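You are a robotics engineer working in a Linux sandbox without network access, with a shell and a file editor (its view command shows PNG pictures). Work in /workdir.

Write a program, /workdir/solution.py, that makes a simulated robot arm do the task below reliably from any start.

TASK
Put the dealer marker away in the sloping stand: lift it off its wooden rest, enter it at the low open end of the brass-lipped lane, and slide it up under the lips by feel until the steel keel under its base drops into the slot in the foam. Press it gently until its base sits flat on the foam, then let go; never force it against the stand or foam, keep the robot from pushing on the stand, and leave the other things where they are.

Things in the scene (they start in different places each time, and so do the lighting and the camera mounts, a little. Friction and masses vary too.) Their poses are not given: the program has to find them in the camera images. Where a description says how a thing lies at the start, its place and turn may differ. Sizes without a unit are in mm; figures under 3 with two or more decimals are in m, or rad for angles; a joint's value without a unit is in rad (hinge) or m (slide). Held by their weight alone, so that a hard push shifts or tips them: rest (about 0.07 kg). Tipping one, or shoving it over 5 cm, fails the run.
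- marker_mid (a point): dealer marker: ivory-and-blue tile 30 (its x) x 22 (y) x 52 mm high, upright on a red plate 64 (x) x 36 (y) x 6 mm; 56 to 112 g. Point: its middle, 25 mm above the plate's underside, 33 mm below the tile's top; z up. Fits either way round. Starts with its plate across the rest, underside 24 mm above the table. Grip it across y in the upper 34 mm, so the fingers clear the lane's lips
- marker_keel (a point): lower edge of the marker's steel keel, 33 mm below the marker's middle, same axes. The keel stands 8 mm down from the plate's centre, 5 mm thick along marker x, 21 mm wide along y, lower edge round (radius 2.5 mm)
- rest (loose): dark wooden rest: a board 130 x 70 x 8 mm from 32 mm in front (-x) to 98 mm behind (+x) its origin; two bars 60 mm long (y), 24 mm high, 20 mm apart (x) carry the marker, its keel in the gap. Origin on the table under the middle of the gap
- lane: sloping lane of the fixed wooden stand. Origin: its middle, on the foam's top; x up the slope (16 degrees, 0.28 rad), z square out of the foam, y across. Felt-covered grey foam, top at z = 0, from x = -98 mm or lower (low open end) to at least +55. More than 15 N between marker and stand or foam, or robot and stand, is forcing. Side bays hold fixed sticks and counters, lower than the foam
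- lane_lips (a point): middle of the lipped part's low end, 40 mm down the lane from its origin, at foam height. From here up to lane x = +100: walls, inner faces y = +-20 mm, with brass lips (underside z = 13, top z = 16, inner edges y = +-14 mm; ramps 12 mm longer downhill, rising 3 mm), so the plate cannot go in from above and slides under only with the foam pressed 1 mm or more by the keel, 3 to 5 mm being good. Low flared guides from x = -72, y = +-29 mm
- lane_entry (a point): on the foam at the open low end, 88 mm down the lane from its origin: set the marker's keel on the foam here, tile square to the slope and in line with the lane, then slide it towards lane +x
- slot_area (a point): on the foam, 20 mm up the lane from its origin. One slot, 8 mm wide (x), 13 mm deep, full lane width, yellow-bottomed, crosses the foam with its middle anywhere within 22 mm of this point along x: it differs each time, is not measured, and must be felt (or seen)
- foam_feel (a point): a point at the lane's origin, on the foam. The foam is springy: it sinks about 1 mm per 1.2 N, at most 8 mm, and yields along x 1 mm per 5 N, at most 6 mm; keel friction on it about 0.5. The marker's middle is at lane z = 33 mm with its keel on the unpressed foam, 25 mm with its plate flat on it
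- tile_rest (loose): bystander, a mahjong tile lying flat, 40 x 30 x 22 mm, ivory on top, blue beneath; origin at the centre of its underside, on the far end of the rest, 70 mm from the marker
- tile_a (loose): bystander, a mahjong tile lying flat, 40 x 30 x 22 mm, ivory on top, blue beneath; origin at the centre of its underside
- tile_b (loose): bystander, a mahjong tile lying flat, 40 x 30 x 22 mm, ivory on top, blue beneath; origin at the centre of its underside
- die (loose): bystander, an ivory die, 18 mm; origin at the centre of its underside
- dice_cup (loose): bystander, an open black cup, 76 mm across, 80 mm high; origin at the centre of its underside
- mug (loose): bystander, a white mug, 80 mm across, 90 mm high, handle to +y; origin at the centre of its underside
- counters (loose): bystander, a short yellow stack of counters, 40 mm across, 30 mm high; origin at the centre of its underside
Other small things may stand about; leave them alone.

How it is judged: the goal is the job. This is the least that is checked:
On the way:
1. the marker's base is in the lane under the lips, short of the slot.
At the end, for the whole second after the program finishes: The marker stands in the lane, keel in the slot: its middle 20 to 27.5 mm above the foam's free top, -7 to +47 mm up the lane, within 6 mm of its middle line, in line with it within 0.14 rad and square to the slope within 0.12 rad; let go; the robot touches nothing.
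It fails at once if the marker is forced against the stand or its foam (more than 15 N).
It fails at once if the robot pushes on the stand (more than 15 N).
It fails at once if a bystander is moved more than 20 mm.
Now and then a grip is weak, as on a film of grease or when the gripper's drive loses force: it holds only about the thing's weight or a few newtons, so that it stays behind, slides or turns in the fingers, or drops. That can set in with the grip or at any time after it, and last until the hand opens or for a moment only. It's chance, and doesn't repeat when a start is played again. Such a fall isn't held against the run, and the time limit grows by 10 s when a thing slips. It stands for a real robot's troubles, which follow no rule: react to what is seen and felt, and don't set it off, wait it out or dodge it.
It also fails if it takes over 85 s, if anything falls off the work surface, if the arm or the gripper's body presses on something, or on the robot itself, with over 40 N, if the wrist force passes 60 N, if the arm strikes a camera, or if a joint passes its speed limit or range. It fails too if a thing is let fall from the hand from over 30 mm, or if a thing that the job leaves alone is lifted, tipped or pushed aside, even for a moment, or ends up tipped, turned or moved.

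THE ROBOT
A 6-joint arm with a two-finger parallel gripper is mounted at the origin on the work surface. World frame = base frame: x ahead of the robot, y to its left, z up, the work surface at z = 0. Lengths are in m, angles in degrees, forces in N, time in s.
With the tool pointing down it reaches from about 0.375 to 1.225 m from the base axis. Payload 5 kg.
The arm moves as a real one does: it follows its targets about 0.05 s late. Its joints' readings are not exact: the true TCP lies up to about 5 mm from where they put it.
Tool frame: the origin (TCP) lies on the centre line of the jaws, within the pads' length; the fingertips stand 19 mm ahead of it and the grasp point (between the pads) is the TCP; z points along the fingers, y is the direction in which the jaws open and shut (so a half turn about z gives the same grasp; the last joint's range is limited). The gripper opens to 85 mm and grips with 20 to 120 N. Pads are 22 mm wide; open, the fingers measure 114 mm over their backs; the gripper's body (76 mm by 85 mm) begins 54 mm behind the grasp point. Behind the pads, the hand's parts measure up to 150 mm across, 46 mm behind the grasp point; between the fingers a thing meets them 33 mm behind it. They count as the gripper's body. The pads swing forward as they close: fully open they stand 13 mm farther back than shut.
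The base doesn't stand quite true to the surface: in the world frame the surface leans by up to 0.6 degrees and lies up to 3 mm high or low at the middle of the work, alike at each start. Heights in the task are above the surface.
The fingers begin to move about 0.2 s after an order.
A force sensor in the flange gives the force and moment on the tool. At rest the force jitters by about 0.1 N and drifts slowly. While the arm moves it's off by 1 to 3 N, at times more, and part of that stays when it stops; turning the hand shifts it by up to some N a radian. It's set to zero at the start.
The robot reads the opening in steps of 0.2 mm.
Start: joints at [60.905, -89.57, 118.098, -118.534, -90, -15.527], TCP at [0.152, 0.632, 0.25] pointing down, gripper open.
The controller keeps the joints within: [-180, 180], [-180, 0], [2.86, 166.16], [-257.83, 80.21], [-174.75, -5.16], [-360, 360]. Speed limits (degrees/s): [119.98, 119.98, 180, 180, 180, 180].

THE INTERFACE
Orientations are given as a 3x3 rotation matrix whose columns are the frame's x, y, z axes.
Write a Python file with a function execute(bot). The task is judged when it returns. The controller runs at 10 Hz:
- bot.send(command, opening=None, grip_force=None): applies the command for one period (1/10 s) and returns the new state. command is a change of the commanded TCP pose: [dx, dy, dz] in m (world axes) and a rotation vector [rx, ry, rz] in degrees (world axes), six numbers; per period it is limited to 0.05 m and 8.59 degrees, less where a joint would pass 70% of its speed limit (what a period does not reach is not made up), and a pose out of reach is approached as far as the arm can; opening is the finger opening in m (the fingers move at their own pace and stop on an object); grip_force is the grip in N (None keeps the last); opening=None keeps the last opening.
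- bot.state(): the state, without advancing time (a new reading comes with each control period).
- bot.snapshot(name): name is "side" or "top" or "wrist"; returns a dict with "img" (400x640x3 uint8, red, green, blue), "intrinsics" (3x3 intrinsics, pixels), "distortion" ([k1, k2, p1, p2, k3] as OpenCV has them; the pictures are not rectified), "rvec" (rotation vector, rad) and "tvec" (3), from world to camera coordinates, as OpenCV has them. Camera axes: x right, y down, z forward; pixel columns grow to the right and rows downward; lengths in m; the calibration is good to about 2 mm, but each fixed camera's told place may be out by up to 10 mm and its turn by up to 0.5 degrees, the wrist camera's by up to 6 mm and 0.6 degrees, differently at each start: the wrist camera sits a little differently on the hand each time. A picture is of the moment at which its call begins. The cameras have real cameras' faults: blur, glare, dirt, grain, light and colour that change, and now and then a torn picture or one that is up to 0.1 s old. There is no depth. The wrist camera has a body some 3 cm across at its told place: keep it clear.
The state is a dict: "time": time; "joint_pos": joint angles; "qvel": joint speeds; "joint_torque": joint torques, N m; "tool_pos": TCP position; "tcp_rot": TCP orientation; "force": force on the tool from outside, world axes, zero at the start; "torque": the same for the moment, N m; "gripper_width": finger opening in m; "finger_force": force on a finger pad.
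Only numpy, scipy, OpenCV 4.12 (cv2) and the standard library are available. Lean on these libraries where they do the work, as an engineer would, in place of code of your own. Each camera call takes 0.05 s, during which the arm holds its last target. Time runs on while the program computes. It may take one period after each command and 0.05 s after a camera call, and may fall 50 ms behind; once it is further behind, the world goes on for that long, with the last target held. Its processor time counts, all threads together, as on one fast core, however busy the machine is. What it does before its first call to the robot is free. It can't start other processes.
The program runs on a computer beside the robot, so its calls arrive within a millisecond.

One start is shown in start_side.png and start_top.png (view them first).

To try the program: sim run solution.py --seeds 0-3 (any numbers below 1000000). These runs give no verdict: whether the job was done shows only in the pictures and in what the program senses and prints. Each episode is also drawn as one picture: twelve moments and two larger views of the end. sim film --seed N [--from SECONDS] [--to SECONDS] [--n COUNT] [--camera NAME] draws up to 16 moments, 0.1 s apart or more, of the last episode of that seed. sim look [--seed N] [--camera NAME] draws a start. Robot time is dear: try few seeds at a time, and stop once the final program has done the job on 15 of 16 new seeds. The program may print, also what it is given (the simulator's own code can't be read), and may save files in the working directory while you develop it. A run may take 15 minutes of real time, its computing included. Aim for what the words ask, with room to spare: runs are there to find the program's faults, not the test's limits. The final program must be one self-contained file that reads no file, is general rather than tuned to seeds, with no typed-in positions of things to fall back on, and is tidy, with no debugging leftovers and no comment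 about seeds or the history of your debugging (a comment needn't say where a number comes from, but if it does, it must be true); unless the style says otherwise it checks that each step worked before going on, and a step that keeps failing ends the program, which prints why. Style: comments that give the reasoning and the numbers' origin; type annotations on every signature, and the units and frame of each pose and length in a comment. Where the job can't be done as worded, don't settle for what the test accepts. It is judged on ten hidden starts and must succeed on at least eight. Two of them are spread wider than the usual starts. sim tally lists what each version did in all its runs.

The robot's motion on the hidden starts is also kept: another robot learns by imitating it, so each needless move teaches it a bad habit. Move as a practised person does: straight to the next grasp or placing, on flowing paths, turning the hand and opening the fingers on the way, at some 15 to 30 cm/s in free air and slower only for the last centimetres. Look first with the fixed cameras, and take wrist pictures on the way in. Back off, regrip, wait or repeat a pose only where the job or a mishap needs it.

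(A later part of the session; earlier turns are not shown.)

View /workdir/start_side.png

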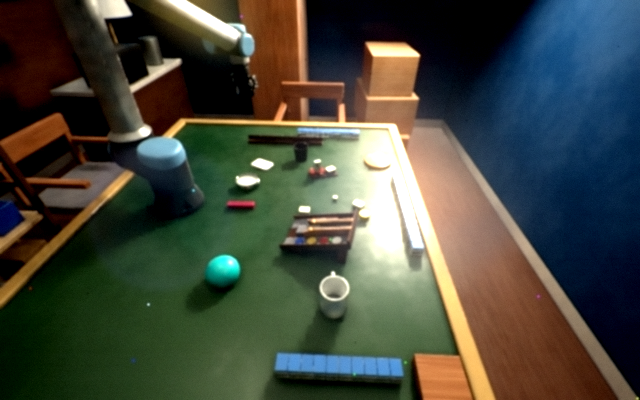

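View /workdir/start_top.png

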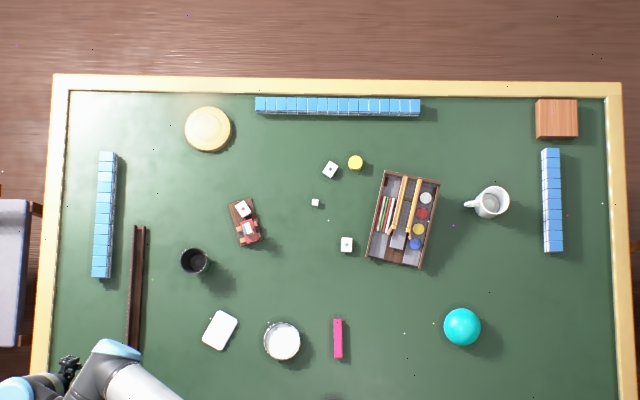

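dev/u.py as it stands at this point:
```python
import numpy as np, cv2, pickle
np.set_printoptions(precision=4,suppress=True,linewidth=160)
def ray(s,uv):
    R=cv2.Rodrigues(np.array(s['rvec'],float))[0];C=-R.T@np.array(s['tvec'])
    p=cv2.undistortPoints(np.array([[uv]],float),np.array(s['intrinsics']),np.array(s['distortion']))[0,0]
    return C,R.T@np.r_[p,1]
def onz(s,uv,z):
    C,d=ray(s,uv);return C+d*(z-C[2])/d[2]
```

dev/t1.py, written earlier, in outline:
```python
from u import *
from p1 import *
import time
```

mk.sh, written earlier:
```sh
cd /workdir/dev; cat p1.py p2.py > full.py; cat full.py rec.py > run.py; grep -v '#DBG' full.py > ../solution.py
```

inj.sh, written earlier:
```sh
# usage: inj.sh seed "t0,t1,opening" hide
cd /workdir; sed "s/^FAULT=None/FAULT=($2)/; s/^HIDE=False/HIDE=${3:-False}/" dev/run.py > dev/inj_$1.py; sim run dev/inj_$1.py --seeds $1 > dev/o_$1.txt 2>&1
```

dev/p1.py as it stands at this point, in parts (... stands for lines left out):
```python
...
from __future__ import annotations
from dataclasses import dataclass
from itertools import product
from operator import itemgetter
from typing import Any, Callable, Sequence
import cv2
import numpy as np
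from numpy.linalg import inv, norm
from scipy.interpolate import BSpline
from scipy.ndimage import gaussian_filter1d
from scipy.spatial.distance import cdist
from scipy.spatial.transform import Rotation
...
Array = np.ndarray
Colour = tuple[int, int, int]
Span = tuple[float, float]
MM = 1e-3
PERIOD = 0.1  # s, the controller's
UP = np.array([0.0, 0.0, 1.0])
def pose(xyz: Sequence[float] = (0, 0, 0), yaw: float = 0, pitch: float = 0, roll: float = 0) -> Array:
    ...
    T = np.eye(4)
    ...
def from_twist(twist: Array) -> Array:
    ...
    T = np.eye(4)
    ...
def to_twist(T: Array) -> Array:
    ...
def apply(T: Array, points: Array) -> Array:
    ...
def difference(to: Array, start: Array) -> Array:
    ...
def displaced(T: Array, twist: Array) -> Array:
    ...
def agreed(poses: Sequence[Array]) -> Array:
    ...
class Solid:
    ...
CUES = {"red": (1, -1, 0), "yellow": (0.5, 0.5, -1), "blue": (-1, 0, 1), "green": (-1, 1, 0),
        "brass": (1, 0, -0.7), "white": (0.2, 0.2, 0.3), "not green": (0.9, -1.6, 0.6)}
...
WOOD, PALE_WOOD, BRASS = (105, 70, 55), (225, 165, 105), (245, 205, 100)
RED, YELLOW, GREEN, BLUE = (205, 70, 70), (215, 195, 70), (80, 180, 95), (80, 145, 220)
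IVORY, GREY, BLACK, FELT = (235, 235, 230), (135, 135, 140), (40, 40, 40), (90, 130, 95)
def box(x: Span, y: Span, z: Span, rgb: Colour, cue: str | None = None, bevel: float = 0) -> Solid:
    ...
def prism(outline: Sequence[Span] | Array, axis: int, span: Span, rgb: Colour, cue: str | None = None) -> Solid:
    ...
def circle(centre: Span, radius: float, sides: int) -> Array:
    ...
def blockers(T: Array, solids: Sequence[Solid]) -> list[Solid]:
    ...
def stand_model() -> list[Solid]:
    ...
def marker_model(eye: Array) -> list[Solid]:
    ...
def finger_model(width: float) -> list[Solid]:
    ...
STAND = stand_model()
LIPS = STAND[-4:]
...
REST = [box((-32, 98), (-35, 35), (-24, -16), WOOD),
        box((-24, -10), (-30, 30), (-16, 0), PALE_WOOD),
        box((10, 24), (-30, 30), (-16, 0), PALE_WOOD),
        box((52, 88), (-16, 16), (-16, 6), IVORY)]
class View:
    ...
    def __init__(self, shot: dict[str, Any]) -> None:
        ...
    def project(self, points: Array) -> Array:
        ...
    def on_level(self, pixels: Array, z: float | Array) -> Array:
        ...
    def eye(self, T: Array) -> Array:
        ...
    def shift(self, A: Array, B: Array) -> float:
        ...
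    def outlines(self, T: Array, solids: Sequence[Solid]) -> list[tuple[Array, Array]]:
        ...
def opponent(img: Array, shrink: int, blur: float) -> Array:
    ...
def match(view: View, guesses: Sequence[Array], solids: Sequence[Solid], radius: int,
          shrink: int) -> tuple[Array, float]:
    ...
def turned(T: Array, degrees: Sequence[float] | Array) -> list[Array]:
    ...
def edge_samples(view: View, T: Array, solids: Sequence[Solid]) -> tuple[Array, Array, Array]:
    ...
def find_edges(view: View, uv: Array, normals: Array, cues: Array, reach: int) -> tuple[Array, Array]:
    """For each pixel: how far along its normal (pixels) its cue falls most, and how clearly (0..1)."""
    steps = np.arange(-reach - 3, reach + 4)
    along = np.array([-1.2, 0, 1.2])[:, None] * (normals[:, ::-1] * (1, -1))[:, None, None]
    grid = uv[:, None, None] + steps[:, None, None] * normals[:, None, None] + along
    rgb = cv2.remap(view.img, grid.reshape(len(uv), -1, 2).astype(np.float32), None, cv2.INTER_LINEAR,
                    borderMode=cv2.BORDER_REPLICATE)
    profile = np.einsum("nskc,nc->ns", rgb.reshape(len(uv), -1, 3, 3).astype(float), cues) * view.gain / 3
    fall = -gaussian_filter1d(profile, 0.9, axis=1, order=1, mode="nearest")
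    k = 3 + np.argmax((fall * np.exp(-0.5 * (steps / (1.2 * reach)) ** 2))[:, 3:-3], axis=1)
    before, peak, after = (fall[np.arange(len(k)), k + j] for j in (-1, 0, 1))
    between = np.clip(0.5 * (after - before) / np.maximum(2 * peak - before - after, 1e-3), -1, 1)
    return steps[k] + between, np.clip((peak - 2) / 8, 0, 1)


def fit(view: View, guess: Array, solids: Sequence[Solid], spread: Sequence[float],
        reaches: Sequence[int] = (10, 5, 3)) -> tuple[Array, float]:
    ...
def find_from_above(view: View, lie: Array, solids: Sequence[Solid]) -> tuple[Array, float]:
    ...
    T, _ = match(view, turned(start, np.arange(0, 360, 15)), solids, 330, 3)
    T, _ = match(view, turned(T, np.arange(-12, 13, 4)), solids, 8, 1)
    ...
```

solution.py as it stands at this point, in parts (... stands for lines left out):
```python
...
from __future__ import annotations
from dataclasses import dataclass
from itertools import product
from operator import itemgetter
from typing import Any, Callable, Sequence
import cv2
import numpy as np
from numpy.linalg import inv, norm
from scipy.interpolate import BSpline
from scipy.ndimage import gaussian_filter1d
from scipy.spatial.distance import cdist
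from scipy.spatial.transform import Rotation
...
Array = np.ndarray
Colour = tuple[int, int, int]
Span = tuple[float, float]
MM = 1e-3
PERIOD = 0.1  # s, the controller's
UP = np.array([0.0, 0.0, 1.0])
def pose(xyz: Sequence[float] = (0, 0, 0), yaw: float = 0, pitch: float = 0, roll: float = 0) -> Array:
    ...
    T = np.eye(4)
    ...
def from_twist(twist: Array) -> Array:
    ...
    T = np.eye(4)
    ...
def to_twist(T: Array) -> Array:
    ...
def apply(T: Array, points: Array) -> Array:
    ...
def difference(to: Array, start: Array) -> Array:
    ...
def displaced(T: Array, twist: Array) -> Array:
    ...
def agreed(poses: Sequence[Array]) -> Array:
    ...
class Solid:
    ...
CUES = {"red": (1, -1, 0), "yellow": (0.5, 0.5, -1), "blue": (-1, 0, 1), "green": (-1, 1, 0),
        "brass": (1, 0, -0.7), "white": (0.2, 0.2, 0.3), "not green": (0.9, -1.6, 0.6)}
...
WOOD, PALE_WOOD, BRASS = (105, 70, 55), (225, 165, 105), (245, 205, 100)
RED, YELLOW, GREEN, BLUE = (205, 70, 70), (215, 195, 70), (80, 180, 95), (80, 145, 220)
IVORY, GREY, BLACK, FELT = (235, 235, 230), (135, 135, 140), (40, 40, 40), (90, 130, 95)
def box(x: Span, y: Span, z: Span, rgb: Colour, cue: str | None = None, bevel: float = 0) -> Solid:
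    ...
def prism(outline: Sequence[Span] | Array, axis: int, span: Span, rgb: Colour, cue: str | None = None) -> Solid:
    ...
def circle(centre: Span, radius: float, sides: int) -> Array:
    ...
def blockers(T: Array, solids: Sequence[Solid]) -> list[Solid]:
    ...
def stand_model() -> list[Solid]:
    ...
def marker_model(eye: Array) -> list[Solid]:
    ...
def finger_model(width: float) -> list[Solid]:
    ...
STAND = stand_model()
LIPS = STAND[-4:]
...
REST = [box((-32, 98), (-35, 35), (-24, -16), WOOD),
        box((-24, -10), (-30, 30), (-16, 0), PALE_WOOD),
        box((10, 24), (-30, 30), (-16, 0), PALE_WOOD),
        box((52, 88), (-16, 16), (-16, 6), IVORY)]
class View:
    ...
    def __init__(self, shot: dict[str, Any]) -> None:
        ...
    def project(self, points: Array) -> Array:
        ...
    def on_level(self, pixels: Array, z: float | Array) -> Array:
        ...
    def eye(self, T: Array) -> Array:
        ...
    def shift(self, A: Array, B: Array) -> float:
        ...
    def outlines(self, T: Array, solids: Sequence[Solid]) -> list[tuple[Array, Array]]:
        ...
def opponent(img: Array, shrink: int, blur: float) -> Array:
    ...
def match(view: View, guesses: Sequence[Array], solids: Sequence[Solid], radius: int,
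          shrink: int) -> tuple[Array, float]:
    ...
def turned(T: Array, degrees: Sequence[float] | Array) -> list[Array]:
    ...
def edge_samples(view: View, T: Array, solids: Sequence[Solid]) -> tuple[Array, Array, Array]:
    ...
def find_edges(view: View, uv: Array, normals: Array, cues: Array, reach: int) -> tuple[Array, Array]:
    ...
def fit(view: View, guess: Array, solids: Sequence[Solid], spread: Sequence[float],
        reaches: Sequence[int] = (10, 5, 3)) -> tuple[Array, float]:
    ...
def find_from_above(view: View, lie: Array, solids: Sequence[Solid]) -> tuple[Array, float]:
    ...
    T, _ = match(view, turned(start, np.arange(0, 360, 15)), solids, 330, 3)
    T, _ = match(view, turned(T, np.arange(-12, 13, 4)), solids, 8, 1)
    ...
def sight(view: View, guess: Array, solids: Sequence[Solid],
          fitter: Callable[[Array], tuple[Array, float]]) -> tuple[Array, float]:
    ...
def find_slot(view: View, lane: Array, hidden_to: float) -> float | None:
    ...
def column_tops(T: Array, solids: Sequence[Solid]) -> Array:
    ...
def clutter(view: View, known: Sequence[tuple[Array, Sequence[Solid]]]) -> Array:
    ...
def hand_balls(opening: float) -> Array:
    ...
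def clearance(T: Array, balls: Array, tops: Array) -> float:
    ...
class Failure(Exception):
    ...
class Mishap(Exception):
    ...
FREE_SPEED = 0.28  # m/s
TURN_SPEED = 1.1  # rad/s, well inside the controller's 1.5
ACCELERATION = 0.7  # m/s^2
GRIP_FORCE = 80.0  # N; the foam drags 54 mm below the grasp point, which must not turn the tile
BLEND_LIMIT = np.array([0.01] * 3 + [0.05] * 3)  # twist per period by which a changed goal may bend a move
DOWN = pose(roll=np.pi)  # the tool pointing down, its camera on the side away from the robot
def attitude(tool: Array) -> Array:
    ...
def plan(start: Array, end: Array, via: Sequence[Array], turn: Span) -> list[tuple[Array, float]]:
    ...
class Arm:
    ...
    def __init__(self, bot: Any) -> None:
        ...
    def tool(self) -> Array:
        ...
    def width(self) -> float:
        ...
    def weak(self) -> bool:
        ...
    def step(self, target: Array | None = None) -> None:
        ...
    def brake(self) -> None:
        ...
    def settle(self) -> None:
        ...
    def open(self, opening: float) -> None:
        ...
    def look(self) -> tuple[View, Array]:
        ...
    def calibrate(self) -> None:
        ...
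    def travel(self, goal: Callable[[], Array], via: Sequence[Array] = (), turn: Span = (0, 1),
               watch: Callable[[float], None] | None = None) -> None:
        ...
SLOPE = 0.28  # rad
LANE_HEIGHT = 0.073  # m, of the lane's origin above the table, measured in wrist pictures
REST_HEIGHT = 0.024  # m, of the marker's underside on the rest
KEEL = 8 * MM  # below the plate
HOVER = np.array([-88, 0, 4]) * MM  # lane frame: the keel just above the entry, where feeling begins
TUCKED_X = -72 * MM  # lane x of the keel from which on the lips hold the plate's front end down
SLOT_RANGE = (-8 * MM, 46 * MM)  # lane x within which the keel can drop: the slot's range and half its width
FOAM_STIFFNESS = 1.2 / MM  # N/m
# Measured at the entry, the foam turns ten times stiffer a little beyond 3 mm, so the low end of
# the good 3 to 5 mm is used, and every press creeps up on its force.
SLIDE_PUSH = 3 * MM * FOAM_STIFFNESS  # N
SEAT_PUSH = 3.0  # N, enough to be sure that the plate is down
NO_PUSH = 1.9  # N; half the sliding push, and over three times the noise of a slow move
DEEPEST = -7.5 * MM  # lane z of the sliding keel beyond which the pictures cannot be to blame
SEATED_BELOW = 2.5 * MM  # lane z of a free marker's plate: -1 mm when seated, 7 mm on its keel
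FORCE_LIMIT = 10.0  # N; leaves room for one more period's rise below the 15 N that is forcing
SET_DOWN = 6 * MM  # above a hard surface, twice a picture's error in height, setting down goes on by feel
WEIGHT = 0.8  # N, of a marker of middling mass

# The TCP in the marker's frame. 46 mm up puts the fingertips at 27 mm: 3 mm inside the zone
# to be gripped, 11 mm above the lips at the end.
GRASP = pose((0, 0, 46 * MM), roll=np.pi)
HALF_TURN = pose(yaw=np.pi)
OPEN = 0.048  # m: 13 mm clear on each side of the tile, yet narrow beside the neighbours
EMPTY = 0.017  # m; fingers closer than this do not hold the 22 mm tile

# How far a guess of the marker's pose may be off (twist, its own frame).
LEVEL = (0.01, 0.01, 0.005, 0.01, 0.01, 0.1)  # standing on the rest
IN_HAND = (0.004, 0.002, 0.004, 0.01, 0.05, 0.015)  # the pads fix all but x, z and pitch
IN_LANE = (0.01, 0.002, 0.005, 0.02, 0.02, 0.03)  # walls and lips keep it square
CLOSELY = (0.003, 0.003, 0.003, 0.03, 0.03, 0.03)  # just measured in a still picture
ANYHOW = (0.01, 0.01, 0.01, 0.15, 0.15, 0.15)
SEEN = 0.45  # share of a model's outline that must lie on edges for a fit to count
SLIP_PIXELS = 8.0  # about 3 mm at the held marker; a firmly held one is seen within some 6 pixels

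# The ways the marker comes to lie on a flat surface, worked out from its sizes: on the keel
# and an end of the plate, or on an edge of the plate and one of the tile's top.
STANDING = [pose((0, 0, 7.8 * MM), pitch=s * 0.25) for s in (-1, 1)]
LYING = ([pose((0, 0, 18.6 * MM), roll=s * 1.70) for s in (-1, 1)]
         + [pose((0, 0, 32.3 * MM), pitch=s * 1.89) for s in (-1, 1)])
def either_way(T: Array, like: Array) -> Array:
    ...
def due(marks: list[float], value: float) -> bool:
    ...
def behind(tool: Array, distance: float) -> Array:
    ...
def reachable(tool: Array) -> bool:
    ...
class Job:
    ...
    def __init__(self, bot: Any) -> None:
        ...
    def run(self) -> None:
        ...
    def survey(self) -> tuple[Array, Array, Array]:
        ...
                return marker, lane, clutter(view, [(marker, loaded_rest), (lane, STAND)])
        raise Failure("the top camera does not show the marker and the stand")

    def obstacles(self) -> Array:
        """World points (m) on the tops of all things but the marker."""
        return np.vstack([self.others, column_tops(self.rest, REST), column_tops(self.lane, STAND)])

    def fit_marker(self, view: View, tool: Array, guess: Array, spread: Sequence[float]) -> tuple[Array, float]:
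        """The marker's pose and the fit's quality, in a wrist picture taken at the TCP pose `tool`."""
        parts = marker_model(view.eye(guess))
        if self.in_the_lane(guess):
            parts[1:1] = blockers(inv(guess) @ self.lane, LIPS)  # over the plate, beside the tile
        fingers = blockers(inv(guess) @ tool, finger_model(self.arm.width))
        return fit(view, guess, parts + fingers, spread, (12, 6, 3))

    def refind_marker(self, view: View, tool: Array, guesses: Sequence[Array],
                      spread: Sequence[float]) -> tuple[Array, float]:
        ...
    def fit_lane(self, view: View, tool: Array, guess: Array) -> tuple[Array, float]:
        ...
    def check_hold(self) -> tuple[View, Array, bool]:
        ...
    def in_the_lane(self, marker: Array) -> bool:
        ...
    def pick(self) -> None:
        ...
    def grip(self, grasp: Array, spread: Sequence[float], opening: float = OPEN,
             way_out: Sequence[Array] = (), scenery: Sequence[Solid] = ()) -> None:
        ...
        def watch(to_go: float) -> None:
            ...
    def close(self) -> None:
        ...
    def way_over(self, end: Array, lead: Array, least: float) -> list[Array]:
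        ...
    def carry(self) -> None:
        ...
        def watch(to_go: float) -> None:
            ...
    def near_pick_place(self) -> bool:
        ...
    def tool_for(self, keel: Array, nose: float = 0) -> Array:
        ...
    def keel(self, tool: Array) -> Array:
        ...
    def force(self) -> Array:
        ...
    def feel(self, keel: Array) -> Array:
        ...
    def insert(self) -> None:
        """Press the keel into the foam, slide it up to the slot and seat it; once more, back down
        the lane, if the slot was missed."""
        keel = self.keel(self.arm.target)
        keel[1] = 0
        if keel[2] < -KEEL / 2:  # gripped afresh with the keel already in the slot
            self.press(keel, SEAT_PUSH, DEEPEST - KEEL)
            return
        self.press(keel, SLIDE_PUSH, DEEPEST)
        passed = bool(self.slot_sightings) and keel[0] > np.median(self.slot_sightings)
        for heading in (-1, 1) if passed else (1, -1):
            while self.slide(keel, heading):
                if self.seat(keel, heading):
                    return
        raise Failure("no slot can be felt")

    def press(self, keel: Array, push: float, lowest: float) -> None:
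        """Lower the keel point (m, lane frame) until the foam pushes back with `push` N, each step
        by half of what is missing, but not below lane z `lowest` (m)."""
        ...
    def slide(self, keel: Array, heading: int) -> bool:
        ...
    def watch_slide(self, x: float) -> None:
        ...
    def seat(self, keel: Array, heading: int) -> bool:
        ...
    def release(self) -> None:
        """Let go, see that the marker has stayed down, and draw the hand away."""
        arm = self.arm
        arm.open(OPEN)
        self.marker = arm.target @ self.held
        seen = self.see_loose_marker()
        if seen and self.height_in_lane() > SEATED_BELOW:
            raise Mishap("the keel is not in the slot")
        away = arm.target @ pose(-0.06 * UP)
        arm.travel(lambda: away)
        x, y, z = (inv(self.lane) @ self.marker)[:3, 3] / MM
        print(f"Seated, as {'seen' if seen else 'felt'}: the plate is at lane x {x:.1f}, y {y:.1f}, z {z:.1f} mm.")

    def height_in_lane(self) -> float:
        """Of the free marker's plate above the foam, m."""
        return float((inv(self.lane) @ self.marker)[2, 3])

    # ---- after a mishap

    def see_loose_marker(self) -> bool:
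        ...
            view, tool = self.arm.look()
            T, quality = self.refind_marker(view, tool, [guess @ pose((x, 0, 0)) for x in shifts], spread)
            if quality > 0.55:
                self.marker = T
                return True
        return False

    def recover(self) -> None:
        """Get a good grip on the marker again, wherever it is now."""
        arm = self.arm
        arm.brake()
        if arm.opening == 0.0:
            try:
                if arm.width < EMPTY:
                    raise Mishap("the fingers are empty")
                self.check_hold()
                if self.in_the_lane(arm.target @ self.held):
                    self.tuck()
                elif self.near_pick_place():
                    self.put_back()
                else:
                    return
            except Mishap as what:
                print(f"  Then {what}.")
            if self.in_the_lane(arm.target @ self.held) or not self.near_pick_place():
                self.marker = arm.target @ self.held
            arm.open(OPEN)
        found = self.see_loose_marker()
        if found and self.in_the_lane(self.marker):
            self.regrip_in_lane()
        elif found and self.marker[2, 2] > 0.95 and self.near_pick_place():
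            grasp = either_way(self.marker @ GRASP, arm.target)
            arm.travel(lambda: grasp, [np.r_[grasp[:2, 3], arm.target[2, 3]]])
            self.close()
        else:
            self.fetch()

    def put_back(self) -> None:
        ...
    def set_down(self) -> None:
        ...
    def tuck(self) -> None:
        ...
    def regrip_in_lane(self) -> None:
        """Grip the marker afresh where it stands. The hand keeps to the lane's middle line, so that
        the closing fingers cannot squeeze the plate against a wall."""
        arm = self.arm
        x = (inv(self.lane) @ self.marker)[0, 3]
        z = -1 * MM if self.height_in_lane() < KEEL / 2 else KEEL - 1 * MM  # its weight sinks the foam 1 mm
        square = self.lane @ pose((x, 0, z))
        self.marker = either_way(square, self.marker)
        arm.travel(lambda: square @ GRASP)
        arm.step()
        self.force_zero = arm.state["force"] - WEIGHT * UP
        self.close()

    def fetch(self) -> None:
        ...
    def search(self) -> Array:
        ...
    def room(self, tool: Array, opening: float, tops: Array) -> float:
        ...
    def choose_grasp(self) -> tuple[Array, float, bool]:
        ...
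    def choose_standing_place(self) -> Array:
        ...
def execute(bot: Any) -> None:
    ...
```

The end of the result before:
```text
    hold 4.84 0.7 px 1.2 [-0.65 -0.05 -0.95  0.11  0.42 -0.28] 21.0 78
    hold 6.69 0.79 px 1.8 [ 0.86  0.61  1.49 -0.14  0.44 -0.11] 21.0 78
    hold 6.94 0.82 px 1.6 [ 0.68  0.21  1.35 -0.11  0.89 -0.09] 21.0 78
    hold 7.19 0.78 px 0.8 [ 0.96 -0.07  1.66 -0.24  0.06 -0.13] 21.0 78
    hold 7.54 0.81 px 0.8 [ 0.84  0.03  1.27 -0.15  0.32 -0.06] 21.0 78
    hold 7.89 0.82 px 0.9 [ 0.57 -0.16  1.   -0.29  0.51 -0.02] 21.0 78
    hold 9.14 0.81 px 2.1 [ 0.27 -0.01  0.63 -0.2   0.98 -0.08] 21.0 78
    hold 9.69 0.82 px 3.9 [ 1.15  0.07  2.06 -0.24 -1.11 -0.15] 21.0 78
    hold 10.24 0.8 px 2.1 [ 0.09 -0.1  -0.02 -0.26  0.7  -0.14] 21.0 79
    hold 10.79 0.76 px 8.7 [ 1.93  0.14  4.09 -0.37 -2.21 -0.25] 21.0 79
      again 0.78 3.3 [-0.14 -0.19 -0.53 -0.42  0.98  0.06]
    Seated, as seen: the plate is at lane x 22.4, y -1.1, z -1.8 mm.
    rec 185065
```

```bash
cd /workdir; sim run dev/run.py --seeds 2008 > dev/o.txt; grep -E 'hold|again|At |rec|Seated|free|loose' dev/o.txt; cd dev; cat > ds.py <<'E'
from u import *
import full, glob, io, contextlib
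from full import *
def load(f):
    l,sh=pickle.load(open(f,'rb'))
    class B:
        def state(s): return dict(tool_pos=np.array((0.1525,0.6319,0.2503)),tcp_rot=Rotation.from_matrix([[ 0.2346,  0.9721,  0.0001],[ 0.9721, -0.2346,  0.0001],[ 0.0001,  0.    , -1.    ]]).as_matrix(),gripper_width=.0854)
        def snapshot(s,n): return s.cur if n=='wrist' else [x for m,x,_ in sh if m==n][-1]
    b=B();b.cur=sh[0][1]
    j=Job(b);out=[];held=None
    for n,s,k in sh:
        if n!='wrist' or k==0: continue
        b.cur=s;j.arm.state=l[k-1][1];v,tool=j.arm.look();w=j.arm.width
        if w<.023:
            T,q=sight(v,j.lane,STAND,lambda g:j.fit_lane(v,tool,g))
            if q>.6: j.lane=T
        out.append((v,tool,j.lane.copy(),dict(j.arm.state)))
    return j,out
if __name__=='__main__':
    D={}
    for f in sorted(glob.glob('../data/r*.pkl')):
        with contextlib.redirect_stdout(io.StringIO()): j,out=load(f)
        D[f[-10:-4]]=out
    pickle.dump(D,open('ds.pkl','wb'));print(len(D))
E
python3 ds.py; cat > t8.py <<'E'
from ds import *
from t1 import overlay
D=pickle.load(open('ds.pkl','rb'))
import sys
j=Job.__new__(Job);j.arm=Arm.__new__(Arm);ims=[]
for key in sys.argv[1:]:
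  row=[]
  for v,tool,lane,st in [d for d in D[key] if d[3]['gripper_width']<.023][7:10]:
    j.lane=lane;j.arm.state=st;g=tool@inv(GRASP);T,q=j.fit_marker(v,tool,g,IN_HAND);print(q,v.shift(g,T),to_twist(inv(g)@T)*1e3)
    parts=marker_model(v.eye(T));parts[1:1]=blockers(inv(T)@lane,LIPS)
    row.append(overlay(v,T,parts+blockers(inv(T)@tool,finger_model(j.arm.width)),3)[500:1200,900:1400])
  ims.append(np.hstack(row))
cv2.imwrite('z.png',np.vstack(ims))
E
python3 t8.py 185065 $(grep rec o.txt | awk '{print $2}')
```

View /workdir/dev/z.png

```text
    hold 4.75 0.87 px 1.1 [-0.12  0.03 -0.43 -0.04 -0.62  0.05] 21.0 78
    hold 6.0 0.79 px 3.9 [ 0.77  0.39  1.4  -0.17 -1.07  0.02] 21.0 78
    hold 6.25 0.75 px 4.1 [ 0.79  0.18  1.58 -0.09 -1.1  -0.1 ] 21.0 78
    hold 6.5 0.79 px 1.9 [ 0.24 -0.12  0.6  -0.16 -0.51 -0.08] 21.0 78
    hold 6.85 0.77 px 1.9 [ 0.11 -0.09  0.26 -0.2  -0.64  0.02] 21.0 78
    hold 7.2 0.78 px 1.8 [ 0.02 -0.03  0.21 -0.23 -0.52 -0.02] 21.0 78
    hold 8.45 0.68 px 0.8 [-0.55 -0.04 -0.38 -0.16 -0.01  0.19] 21.0 79
    hold 9.0 0.74 px 11.0 [ 1.33  0.05  3.02 -0.18 -3.19  0.11] 21.0 79
      again 0.69 12.9 [ 1.41 -0.19  1.82 -0.15 -5.17  0.66]
    At 9.0 s: the marker slips in the fingers.
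    hold 9.2 0.69 px 4.7 [ 1.3   0.14  2.06  0.04 -1.2   0.12] 21.0 79
    loose 0.72
    free [-42.16  -0.12   9.28   0.1   -2.65   0.7 ]
    hold 11.2 0.73 px 6.6 [-1.42  0.19  0.12 -0.16 -1.04  0.21] 20.8 81
    hold 11.75 0.76 px 5.4 [-1.76 -0.01 -0.45 -0.21 -0.73  0.11] 20.8 81
    hold 12.3 0.79 px 5.2 [-1.78 -0.02 -0.44 -0.22 -0.63  0.14] 20.8 81
    hold 12.85 0.73 px 8.2 [-1.19  0.04  0.61 -0.15 -1.55  0.2 ] 20.8 81
      again 0.71 9.7 [-1.26 -0.18 -0.43 -0.11 -3.03  0.73]
    At 12.8 s: the marker slips in the fingers.
    hold 13.05 0.73 px 1.0 [ 0.24  0.01  0.46  0.04 -0.24  0.2 ] 20.8 81
    loose 0.72
    free [ 6.12 -0.96  7.2   0.53 -1.13  3.46]
    loose 0.7
    free [12.28 -0.5  -2.29  0.35  0.16  2.8 ]
    Seated, as seen: the plate is at lane x 12.3, y -0.5, z -2.3 mm.
    rec 186150
25
0.8214285714285714 4.106770080008714 [  1.1131   0.4605   1.9474  -4.4682 -19.3276  -2.2897]
0.7956204379562044 2.7135368661525128 [ 0.1028  0.3446 -0.0542 -4.6409 10.9979 -2.4402]
0.7785714285714286 2.002011779479282 [ 0.2841  0.3071  0.1852 -5.4119  3.4013 -1.0394]
0.7482993197278912 10.895471465254374 [  1.2911   0.268    2.9906  -2.8409 -54.5956   2.7555]
0.7482014388489209 1.662159184956047 [-0.4486  0.1671 -0.4605 -3.3835 -5.4873  2.1916]
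0.7318840579710145 6.451383195466906 [ -1.4373   0.178    0.0531  -2.8324 -18.003    3.4964]
```

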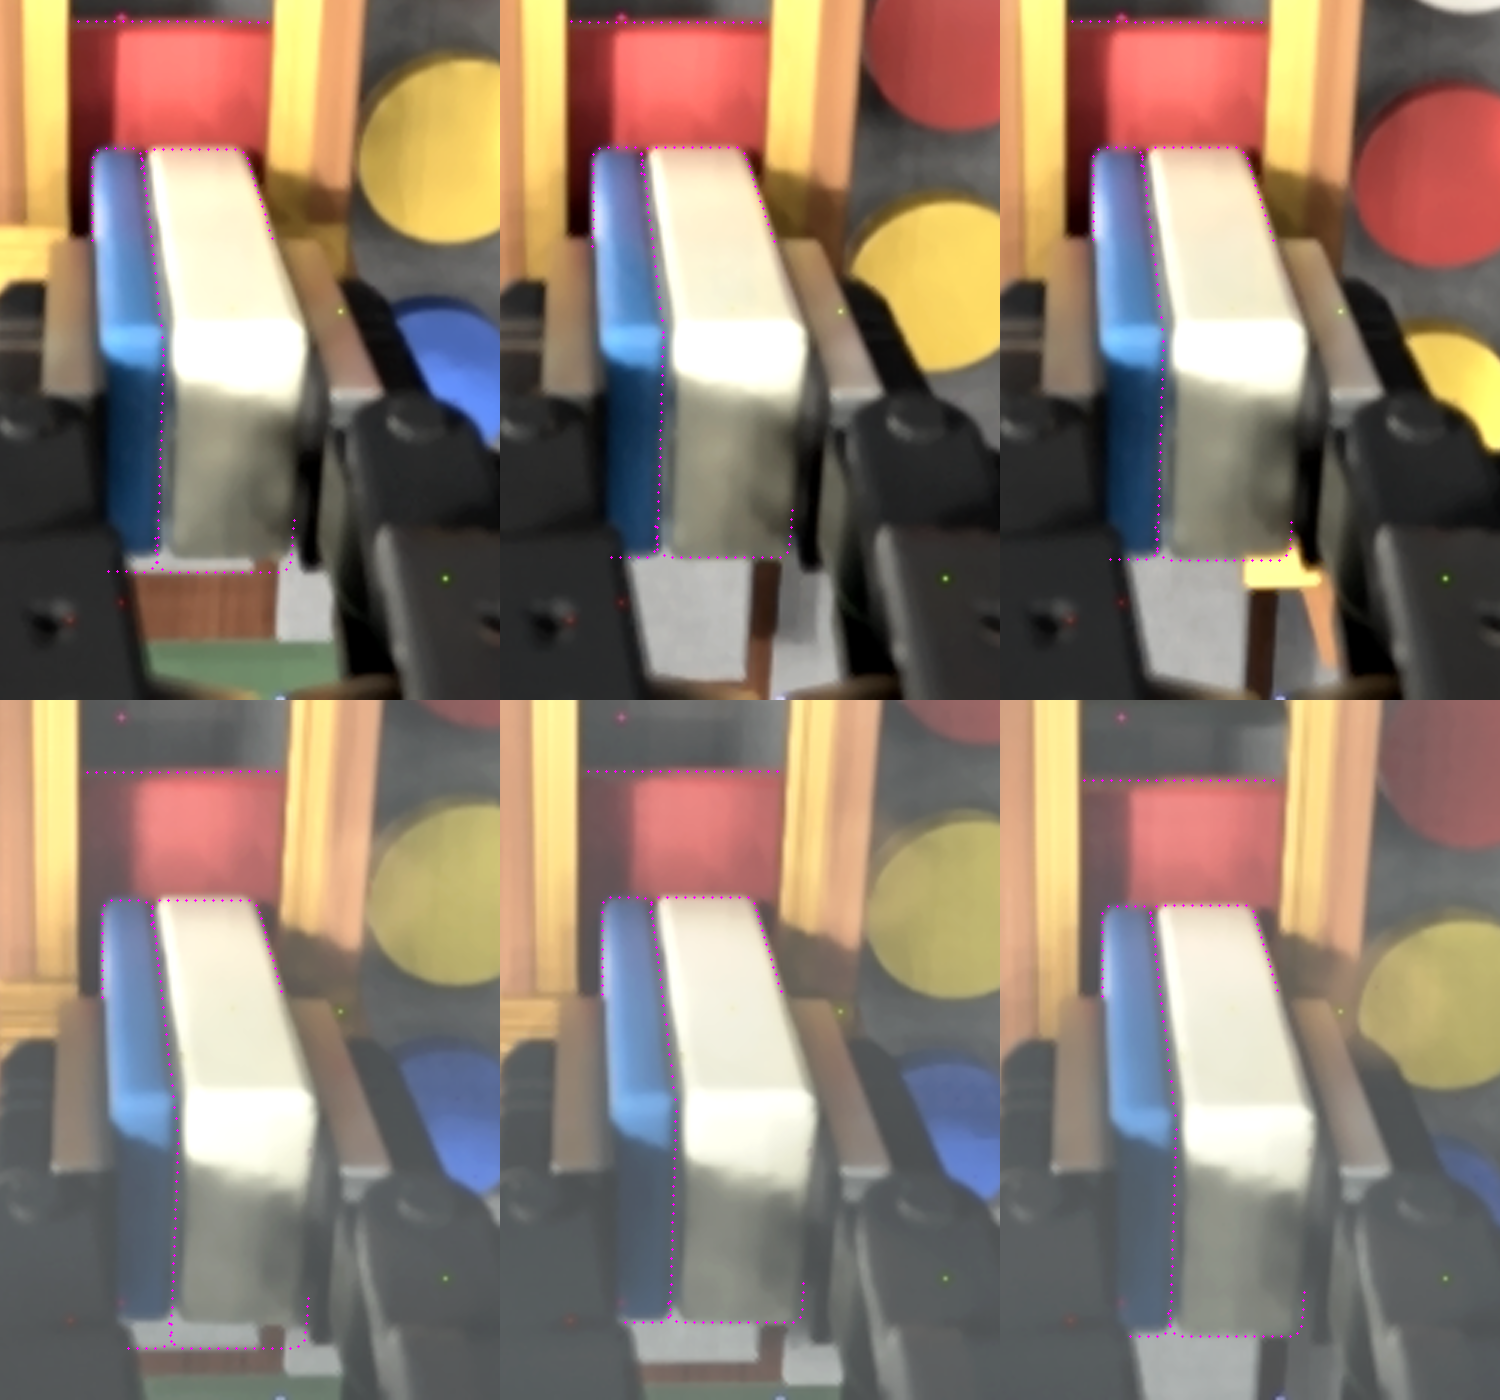

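```bash
cd /workdir/dev; python3 - <<'E'
def R(a,b):
    global s
    assert s.count(a)==1,(a,s.count(a)); s=s.replace(a,b)
s=open('p1.py').read()
R('''    k = 3 + np.argmax(''','''    # In the hand's shadow, ivory may be darker than what lies behind it.
    fall = np.where(cues.min(1, keepdims=True) > 0, np.maximum(fall, -0.7 * fall), fall)
    k = 3 + np.argmax(''')
open('p1.py','w').write(s)
s=open('p2.py').read()
R('''guess: Array, spread: Sequence[float]) -> tuple[Array, float]:
        """The marker's pose''','''guess: Array, spread: Sequence[float],
                   reaches: Sequence[int] = (12, 6, 3)) -> tuple[Array, float]:
        """The marker's pose''')
R("spread, (12, 6, 3))","spread, reaches)")
open('p2.py','w').write(s)
E
sh mk.sh; cat > t9.py <<'E'
from ds import *
D=pickle.load(open('ds.pkl','rb'))
j=Job.__new__(Job);j.arm=Arm.__new__(Arm)
skip={'185660','188427','187034','184559','186723','183120','185892','185539','188357','185436','187927'}
rng=np.random.default_rng(0)
STILL=(.0015,.002,.0015,.01,.015,.015)
def test(v,tool,e):
    T,q=j.fit_marker(v,tool,e,IN_HAND);S,qs=j.fit_marker(v,tool,e,STILL,(4,3))
    return v.shift(e,T),q,qs,v.shift(e,S),*(to_twist(inv(e)@T)[[0,1,2,4]]*[1e3,1e3,1e3,57.3])
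res={}
for key,out in D.items():
    if key in skip: continue
    for v,tool,lane,st in out:
        if st['gripper_width']>.0212 or st['finger_force']<60: continue
        j.lane=lane;j.arm.state=st;g=tool@inv(GRASP)
        for name,e in dict(none=g,err=g@pose((rng.choice([-1,1])*.001,0,rng.choice([-1,1])*.001)),x4=g@pose((.004,0,0)),z6=g@pose((0,0,.006)),zm6=g@pose((0,0,-.006)),p6=tool@pose(pitch=.1)@inv(GRASP)).items():
            res.setdefault(name,[]).append(test(v,tool,e))
for n,r in res.items():
    r=np.array(r);print(n,len(r),'shift>8',(r[:,0]>8).mean().round(3),[(m,((r[:,0]>8)&(r[:,1]>r[:,2]+m)).mean().round(3)) for m in (0,.03,.06,.1)],'still shift',np.percentile(r[:,3],[5,50,95,100]),'q',np.percentile(r[:,1],[0,50]))
r=np.array(res['none']);print(r[:,4:].mean(0),r[:,4:].std(0),np.percentile(r[:,0],[50,90,99,100]))
print('loose')
for key,out in D.items():
    for i,(v,tool,lane,st) in enumerate(out):
        j.lane=lane;j.arm.state=st;g=tool@inv(GRASP)
        if st['gripper_width']<.031 or not j.in_the_lane(g): continue
        x=(inv(lane)@g)[0,3];o=[]
        for z in (-.001,.007):
            T,q=max((j.fit_marker(v,tool,lane@pose((x+dx,0,z)),(.01,.002,.001,.01,.007,.03)) for dx in (-.006,0,.006)),key=itemgetter(1));o.append((round(q,2),((inv(lane)@T)[[0,2],3]*1e3).round(1)))
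        T,q=j.refind_marker(v,tool,[lane@pose((x,0,.004))],IN_LANE)
        print(key,'last' if i==len(out)-1 else '    ',o,'old',round(q,2),((inv(lane)@T)[[0,2],3]*1e3).round(1))
E
python3 t9.py
```

```text
none 142 shift>8 0.099 [(0, np.float64(0.063)), (0.03, np.float64(0.063)), (0.06, np.float64(0.063)), (0.1, np.float64(0.063))] still shift [0.5717 1.5983 4.9792 6.8619] q [0.4859 0.7969]
err 142 shift>8 0.113 [(0, np.float64(0.085)), (0.03, np.float64(0.07)), (0.06, np.float64(0.056)), (0.1, np.float64(0.056))] still shift [1.0584 3.4743 6.527  8.1229] q [0.4965 0.7987]
x4 142 shift>8 0.915 [(0, np.float64(0.775)), (0.03, np.float64(0.472)), (0.06, np.float64(0.31)), (0.1, np.float64(0.225))] still shift [ 3.8309  9.1391 11.9246 12.6849] q [0.6425 0.7897]
z6 142 shift>8 0.923 [(0, np.float64(0.852)), (0.03, np.float64(0.754)), (0.06, np.float64(0.606)), (0.1, np.float64(0.514))] still shift [ 3.1879  7.1098  9.9156 11.6574] q [0.3214 0.7847]
zm6 142 shift>8 0.937 [(0, np.float64(0.845)), (0.03, np.float64(0.697)), (0.06, np.float64(0.556)), (0.1, np.float64(0.324))] still shift [ 5.7298  7.9275 10.6318 11.1483] q [0.6405 0.7958]
p6 142 shift>8 0.359 [(0, np.float64(0.331)), (0.03, np.float64(0.282)), (0.06, np.float64(0.246)), (0.1, np.float64(0.19))] still shift [ 2.3414  6.3847  9.4134 10.0531] q [0.5241 0.779 ]
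[0.3937 0.0271 0.6158 0.2973] [1.6865 0.3912 1.2808 1.0878] [ 2.3862  7.779  18.1518 18.5876]
loose
182828      [(0.64, array([-72.2,   0.4])), (0.88, array([-67.3,   7.7]))] old 0.89 [-67.1   7.9]
182828 last [(0.65, array([ 4. , -1.9])), (0.41, array([6.9, 6.2]))] old 0.66 [ 3.5 -3. ]
183120      [(0.52, array([-31.8,  -0.9])), (0.66, array([-29.4,   6.9]))] old 0.32 [-14.4  -4.8]
183120 last [(0.76, array([ 2.8, -1.5])), (0.55, array([5.6, 6. ]))] old 0.79 [ 2.7 -1.8]
183838 last [(0.74, array([30.5, -1.6])), (0.46, array([32.9,  6.7]))] old 0.72 [30.1 -2.4]
184431 last [(0.72, array([36.4, -1.4])), (0.51, array([39.3,  6.2]))] old 0.78 [36.2 -1.7]
184975 last [(0.75, array([26.2, -1.6])), (0.58, array([29. ,  6.7]))] old 0.72 [25.7 -3.2]
185065 last [(0.63, array([22.6, -1.7])), (0.6, array([24.9,  7.1]))] old 0.64 [22.4 -2.2]
185436 last [(0.65, array([-0.6, -1.6])), (0.42, array([2.6, 6.2]))] old 0.68 [-1.1 -2.8]
185539 last [(0.78, array([14.9, -1.3])), (0.53, array([18.6,  6.1]))] old 0.77 [14.5 -1.9]
185619 last [(0.85, array([28.1, -1.4])), (0.57, array([31.8,  6.1]))] old 0.84 [27.8 -1.7]
185892      [(0.54, array([-74.4,  -0.4])), (0.75, array([-71.4,   7.5]))] old 0.36 [-52.9   6.8]
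185892 last [(0.66, array([25. , -1.4])), (0.58, array([27.5,  6.8]))] old 0.68 [24.1 -2.8]
186150      [(0.6, array([-46.9,  -0.6])), (0.65, array([-43.7,   6.8]))] old 0.72 [-42.1   9.2]
186150      [(0.66, array([ 2.9, -0.6])), (0.77, array([6.3, 7.2]))] old 0.72 [6.5 6.9]
186150 last [(0.76, array([13.1, -1.3])), (0.55, array([15.8,  6.9]))] old 0.72 [12.9 -1.6]
186723      [(0.51, array([-78.6,   0.2])), (0.85, array([-75.1,   8.3]))] old 0.88 [-74.7   8.4]
186723      [(0.61, array([-72.7,   0.6])), (0.68, array([-70. ,   7.5]))] old 0.83 [-71.1   6.8]
186723      [(0.58, array([-9.9,  0.1])), (0.83, array([-7. ,  7.1]))] old 0.85 [-7.1  7.3]
186723 last [(0.85, array([ 6.1, -1. ])), (0.65, array([8.7, 6.2]))] old 0.9 [6.2 0.2]
186837      [(0.57, array([-71.9,  -0.7])), (0.65, array([-67.8,   7. ]))] old 0.69 [-67.5   7.2]
186837 last [(0.73, array([17.2, -1.6])), (0.53, array([20.2,  6.8]))] old 0.74 [16.9 -2.9]
186886 last [(0.73, array([21.9, -1.7])), (0.48, array([24.,  7.]))] old 0.76 [21.8 -1.8]
187034 last [(0.63, array([ 0.2, -1.8])), (0.54, array([3. , 6.5]))] old 0.7 [-0.6 -4. ]
187305 last [(0.67, array([21.2, -1.7])), (0.56, array([23.7,  7.2]))] old 0.71 [20.4 -2.9]
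187927      [(0.61, array([-72.3,   0.4])), (0.83, array([-67.6,   7.7]))] old 0.82 [-67.2   8.1]
187927      [(0.44, array([-72.7,  -0.1])), (0.78, array([-69.2,   7.5]))] old 0.77 [-69.   8.]
187927      [(0.54, array([-4.5, -1.2])), (0.41, array([-1.8,  6.6]))] old 0.58 [-4.7 -1.8]
187927 last [(0.55, array([-4.4, -1.1])), (0.39, array([-1.3,  6.6]))] old 0.58 [-4.6 -1.7]
188213 last [(0.62, array([17.8, -1.3])), (0.55, array([20.1,  7. ]))] old 0.6 [17.1 -2.6]
```

```bash
cd /workdir/dev; python3 - <<'E'
s=open('t9.py').read()
a=s.index("res={}")
s=s[:a]+'''res={}
for key,out in D.items():
    if key in skip: continue
    segs=[[]]
    for d in out:
        if d[3]['gripper_width']>.0212 or d[3]['finger_force']<60: segs.append([])
        else: segs[-1].append(d)
    for seg in segs:
        if len(seg)<3: continue
        H=[]
        for v,tool,lane,st in seg:
            j.lane=lane;j.arm.state=st;H.append(to_twist(GRASP@inv(tool)@j.refind_marker(v,tool,[tool@inv(GRASP)],STILL)[0]))
        held=inv(GRASP)@from_twist(np.median(H,0))
        for v,tool,lane,st in seg:
            j.lane=lane;j.arm.state=st;g=tool@held
            for name,e in dict(none=g,err=g@pose((rng.choice([-1,1])*.0013,0,rng.choice([-1,1])*.001)),x4=g@pose((.004,0,0)),z6=g@pose((0,0,.006)),zm6=g@pose((0,0,-.006)),p6=tool@pose(pitch=.1)@held,p8=tool@pose(pitch=.14)@held).items():
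                res.setdefault(name,[]).append(test(v,tool,e))
for n,r in res.items():
    r=np.array(r);w=r[:,0]>8;print(n,len(r),'wide',w.mean().round(3),'confirmed',[(t,float((w&((r[:,3]>t)|(r[:,1]>r[:,2]+.08))).mean().round(3))) for t in (5,6,7)],np.percentile(r[:,0],[50,95,100]),np.percentile(r[:,3],[50,95,100]))
    if n in('none','err'): print(r[w][:,:4])
'''
open('t9b.py','w').write(s)
E
python3 t9b.py
```

```text
none 140 wide 0.014 confirmed [(5, 0.0), (6, 0.0), (7, 0.0)] [ 1.1867  3.6601 13.3232] [0.5251 1.3273 3.0799]
[[ 9.4478  0.7945  0.7857  0.45  ]
 [13.3232  0.6382  0.7842  0.3907]]
err 140 wide 0.021 confirmed [(5, 0.007), (6, 0.0), (7, 0.0)] [ 3.6659  7.1816 15.0405] [3.1091 5.9037 6.3942]
[[15.0405  0.7635  0.8099  5.3779]
 [ 8.3089  0.7429  0.6927  3.1544]
 [ 8.2033  0.9216  0.8471  3.8087]]
x4 140 wide 0.993 confirmed [(5, 0.993), (6, 0.993), (7, 0.986)] [ 9.9683 13.0066 15.1294] [10.0296 11.5377 12.3323]
z6 140 wide 0.936 confirmed [(5, 0.921), (6, 0.921), (7, 0.907)] [13.7583 15.3961 15.9148] [ 7.6074  9.7344 12.3894]
zm6 140 wide 0.986 confirmed [(5, 0.95), (6, 0.936), (7, 0.864)] [11.7475 14.0303 16.5288] [ 8.0721 10.7166 11.0992]
p6 140 wide 0.171 confirmed [(5, 0.157), (6, 0.157), (7, 0.157)] [ 6.9701  8.6955 14.0299] [7.2299 8.9501 9.499 ]
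p8 140 wide 1.0 confirmed [(5, 0.993), (6, 0.993), (7, 0.993)] [ 9.3107 11.0564 12.4681] [1.254  6.6187 9.9495]
```

```bash
cd /workdir/dev; python3 - <<'E'
def R(a,b):
    global s
    assert s.count(a)==1,(a,s.count(a)); s=s.replace(a,b)
s=open('p2.py').read()
R('''                print('  again',''','''                # An edge in the background can mislead a wide search, so a close one must agree.
                near, near_quality = self.fit_marker(view, tool, expected, UNMOVED, (4, 3))
                if view.shift(expected, near) < 0.75 * SLIP_PIXELS and near_quality > quality - 0.08:
                    T, quality = near, near_quality
                print('  again',''')
R("IN_LANE = (0.01, 0.002, 0.005, 0.02, 0.02, 0.03)  # walls and lips keep it square","UNMOVED = (0.0015, 0.002, 0.0015, 0.01, 0.015, 0.015)  # in the hand, if it has not slipped\nIN_LANE = (0.01, 0.002, 0.001, 0.01, 0.007, 0.03)  # foam, walls and lips fix all but x")
R("SEATED_BELOW = 2.5 * MM  # lane z of a free marker's plate: -1 mm when seated, 7 mm on its keel\n",
  "SEATED, ON_KEEL = -1 * MM, KEEL - 1 * MM  # lane z of a free marker's plate; its weight sinks the foam 1 mm\n")
a=s.index("    def height_in_lane");b=s.index("    def recover")
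s=s[:a]+'''    def seated(self) -> bool:
        """Whether the free marker's plate is down on the foam."""
        print('free',to_twist(inv(self.lane) @ self.marker)*[1e3,1e3,1e3,57.3,57.3,57.3])#DBG
        return (inv(self.lane) @ self.marker)[2, 3] < (SEATED + ON_KEEL) / 2

    def see_loose_marker(self) -> bool:
        """Update the pose of the marker that has just been let go, if it is still about there."""
        for shifts in ((-0.005, 0.005), (-0.027, -0.018, -0.009, 0, 0.009, 0.018)):  # m along its x
            view, tool = self.arm.look()
            if self.in_the_lane(self.marker):
                T, quality = self.fit_in_lane(view, tool, shifts)
            else:
                T, quality = self.refind_marker(view, tool, [self.marker @ pose((x, 0, 0)) for x in shifts], ANYHOW)
            print('loose',round(quality,2))#DBG
            if quality > 0.55:
                self.marker = T
                return True
        return False

    def fit_in_lane(self, view: View, tool: Array, shifts: Sequence[float]) -> tuple[Array, float]:
        """Fit the free marker as seated and as standing on its keel, at shifts (m) along the lane
        from where it is thought to be. In a close call, what was felt decides."""
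        x = apply(inv(self.lane) @ self.marker, -KEEL * UP)[0]
        felt, fits = SEATED if self.seated() else ON_KEEL, []
        for shift, z in product(shifts, (SEATED, ON_KEEL)):
            if z == ON_KEEL or x + shift > SLOT_RANGE[0]:
                guess = either_way(self.lane @ pose((x + shift, 0, z)), self.marker)
                T, quality = self.fit_marker(view, tool, guess, IN_LANE)
                fits.append((T, quality + 0.05 * (z == felt)))
        return max(fits, key=itemgetter(1))

    # ---- after a mishap

'''+s[b:]
R("if seen and self.height_in_lane() > SEATED_BELOW:","if not self.seated():")
R('''        arm.open(OPEN)
        self.marker = arm.target @ self.held
        seen''','''        self.check_hold()  # a tile that slid up in the fingers feels like a keel that went down
        arm.open(OPEN)
        self.marker = arm.target @ self.held
        seen''')
R('''        z = -1 * MM if self.height_in_lane() < KEEL / 2 else KEEL - 1 * MM  # its weight sinks the foam 1 mm
        square = self.lane @ pose((x, 0, z))''','''        square = self.lane @ pose((x, 0, SEATED if self.seated() else ON_KEEL))''')
R('''        for heading in (-1, 1) if passed else (1, -1):
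            while self.slide(keel, heading):
                if self.seat(keel, heading):
                    return
''','''        for heading in (-1, 1) if passed else (1, -1):
            false_drops = 0
            while self.slide(keel, heading):
                if self.seat(keel, heading):
                    return
                false_drops += 1
                if false_drops > 5:
                    raise Mishap("the marker neither slides nor sinks")
''')
R("; a firmly held one is seen within some 6 pixels",", more than the error of the grasp")
open('p2.py','w').write(s)
E
sh mk.sh; cd ..; awk 'length>120' solution.py; for s in 2008 2002; do sim run dev/run.py --seeds $s | grep -E 'seed.*ran|peaks|again|At |Seated|Stop|loose|Error|line'; done; sh dev/inj.sh 23 "4.6,99,.02193" True; sh dev/inj.sh 24 "1.1,1.4,.03"; cat dev/o_23.txt dev/o_24.txt | grep -E 'seed.*ran|peaks|again|At |Seated|Stop|loose|Error|line'
```

```text
seed 2008: ran (14.67 s, 0.17 s of it while the program computed)
  peaks (forces smoothed over 0.04 s; joint_speed as a share of its limit): {'wrist_N': 6.91, 'joint_speed': 0.28}
      again 0.8 1.2 [-0.36 -0.06 -0.02 -0.21 -0.09  0.2 ]
    loose 0.77
    Seated, as seen: the plate is at lane x 12.7, y -0.8, z -1.1 mm.
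seed 2002: ran (14.77 s, 0.38 s of it while the program computed)
  peaks (forces smoothed over 0.04 s; joint_speed as a share of its limit): {'wrist_N': 6.45, 'joint_speed': 0.42}
    loose 0.65
    Seated, as seen: the plate is at lane x 22.6, y -1.1, z -1.5 mm.
seed 23: ran (18.87 s, 0.32 s of it while the program computed)
  peaks (forces smoothed over 0.04 s; joint_speed as a share of its limit): {'wrist_N': 5.95, 'joint_speed': 0.29}
      again 0.72 17.3 [-10.68  -0.8   -2.85  -0.86   9.78  -0.86]
    At 10.7 s: the marker slips in the fingers.
    loose 0.58
    At 12.4 s: the grip has gone weak.
    loose 0.75
    loose 0.63
    Seated, as seen: the plate is at lane x 25.0, y -1.4, z -1.8 mm.
  peaks (forces smoothed over 0.04 s; joint_speed as a share of its limit): {'wrist_N': 70.43, 'joint_speed': 0.37}
      again 0.79 43.6 [ -2.78   0.42 -33.37   0.22   0.02   0.12]
    At 5.5 s: the marker fell from the fingers.
    loose 0.07
    loose 0.2
    At 11.1 s: the grip is weak.
```

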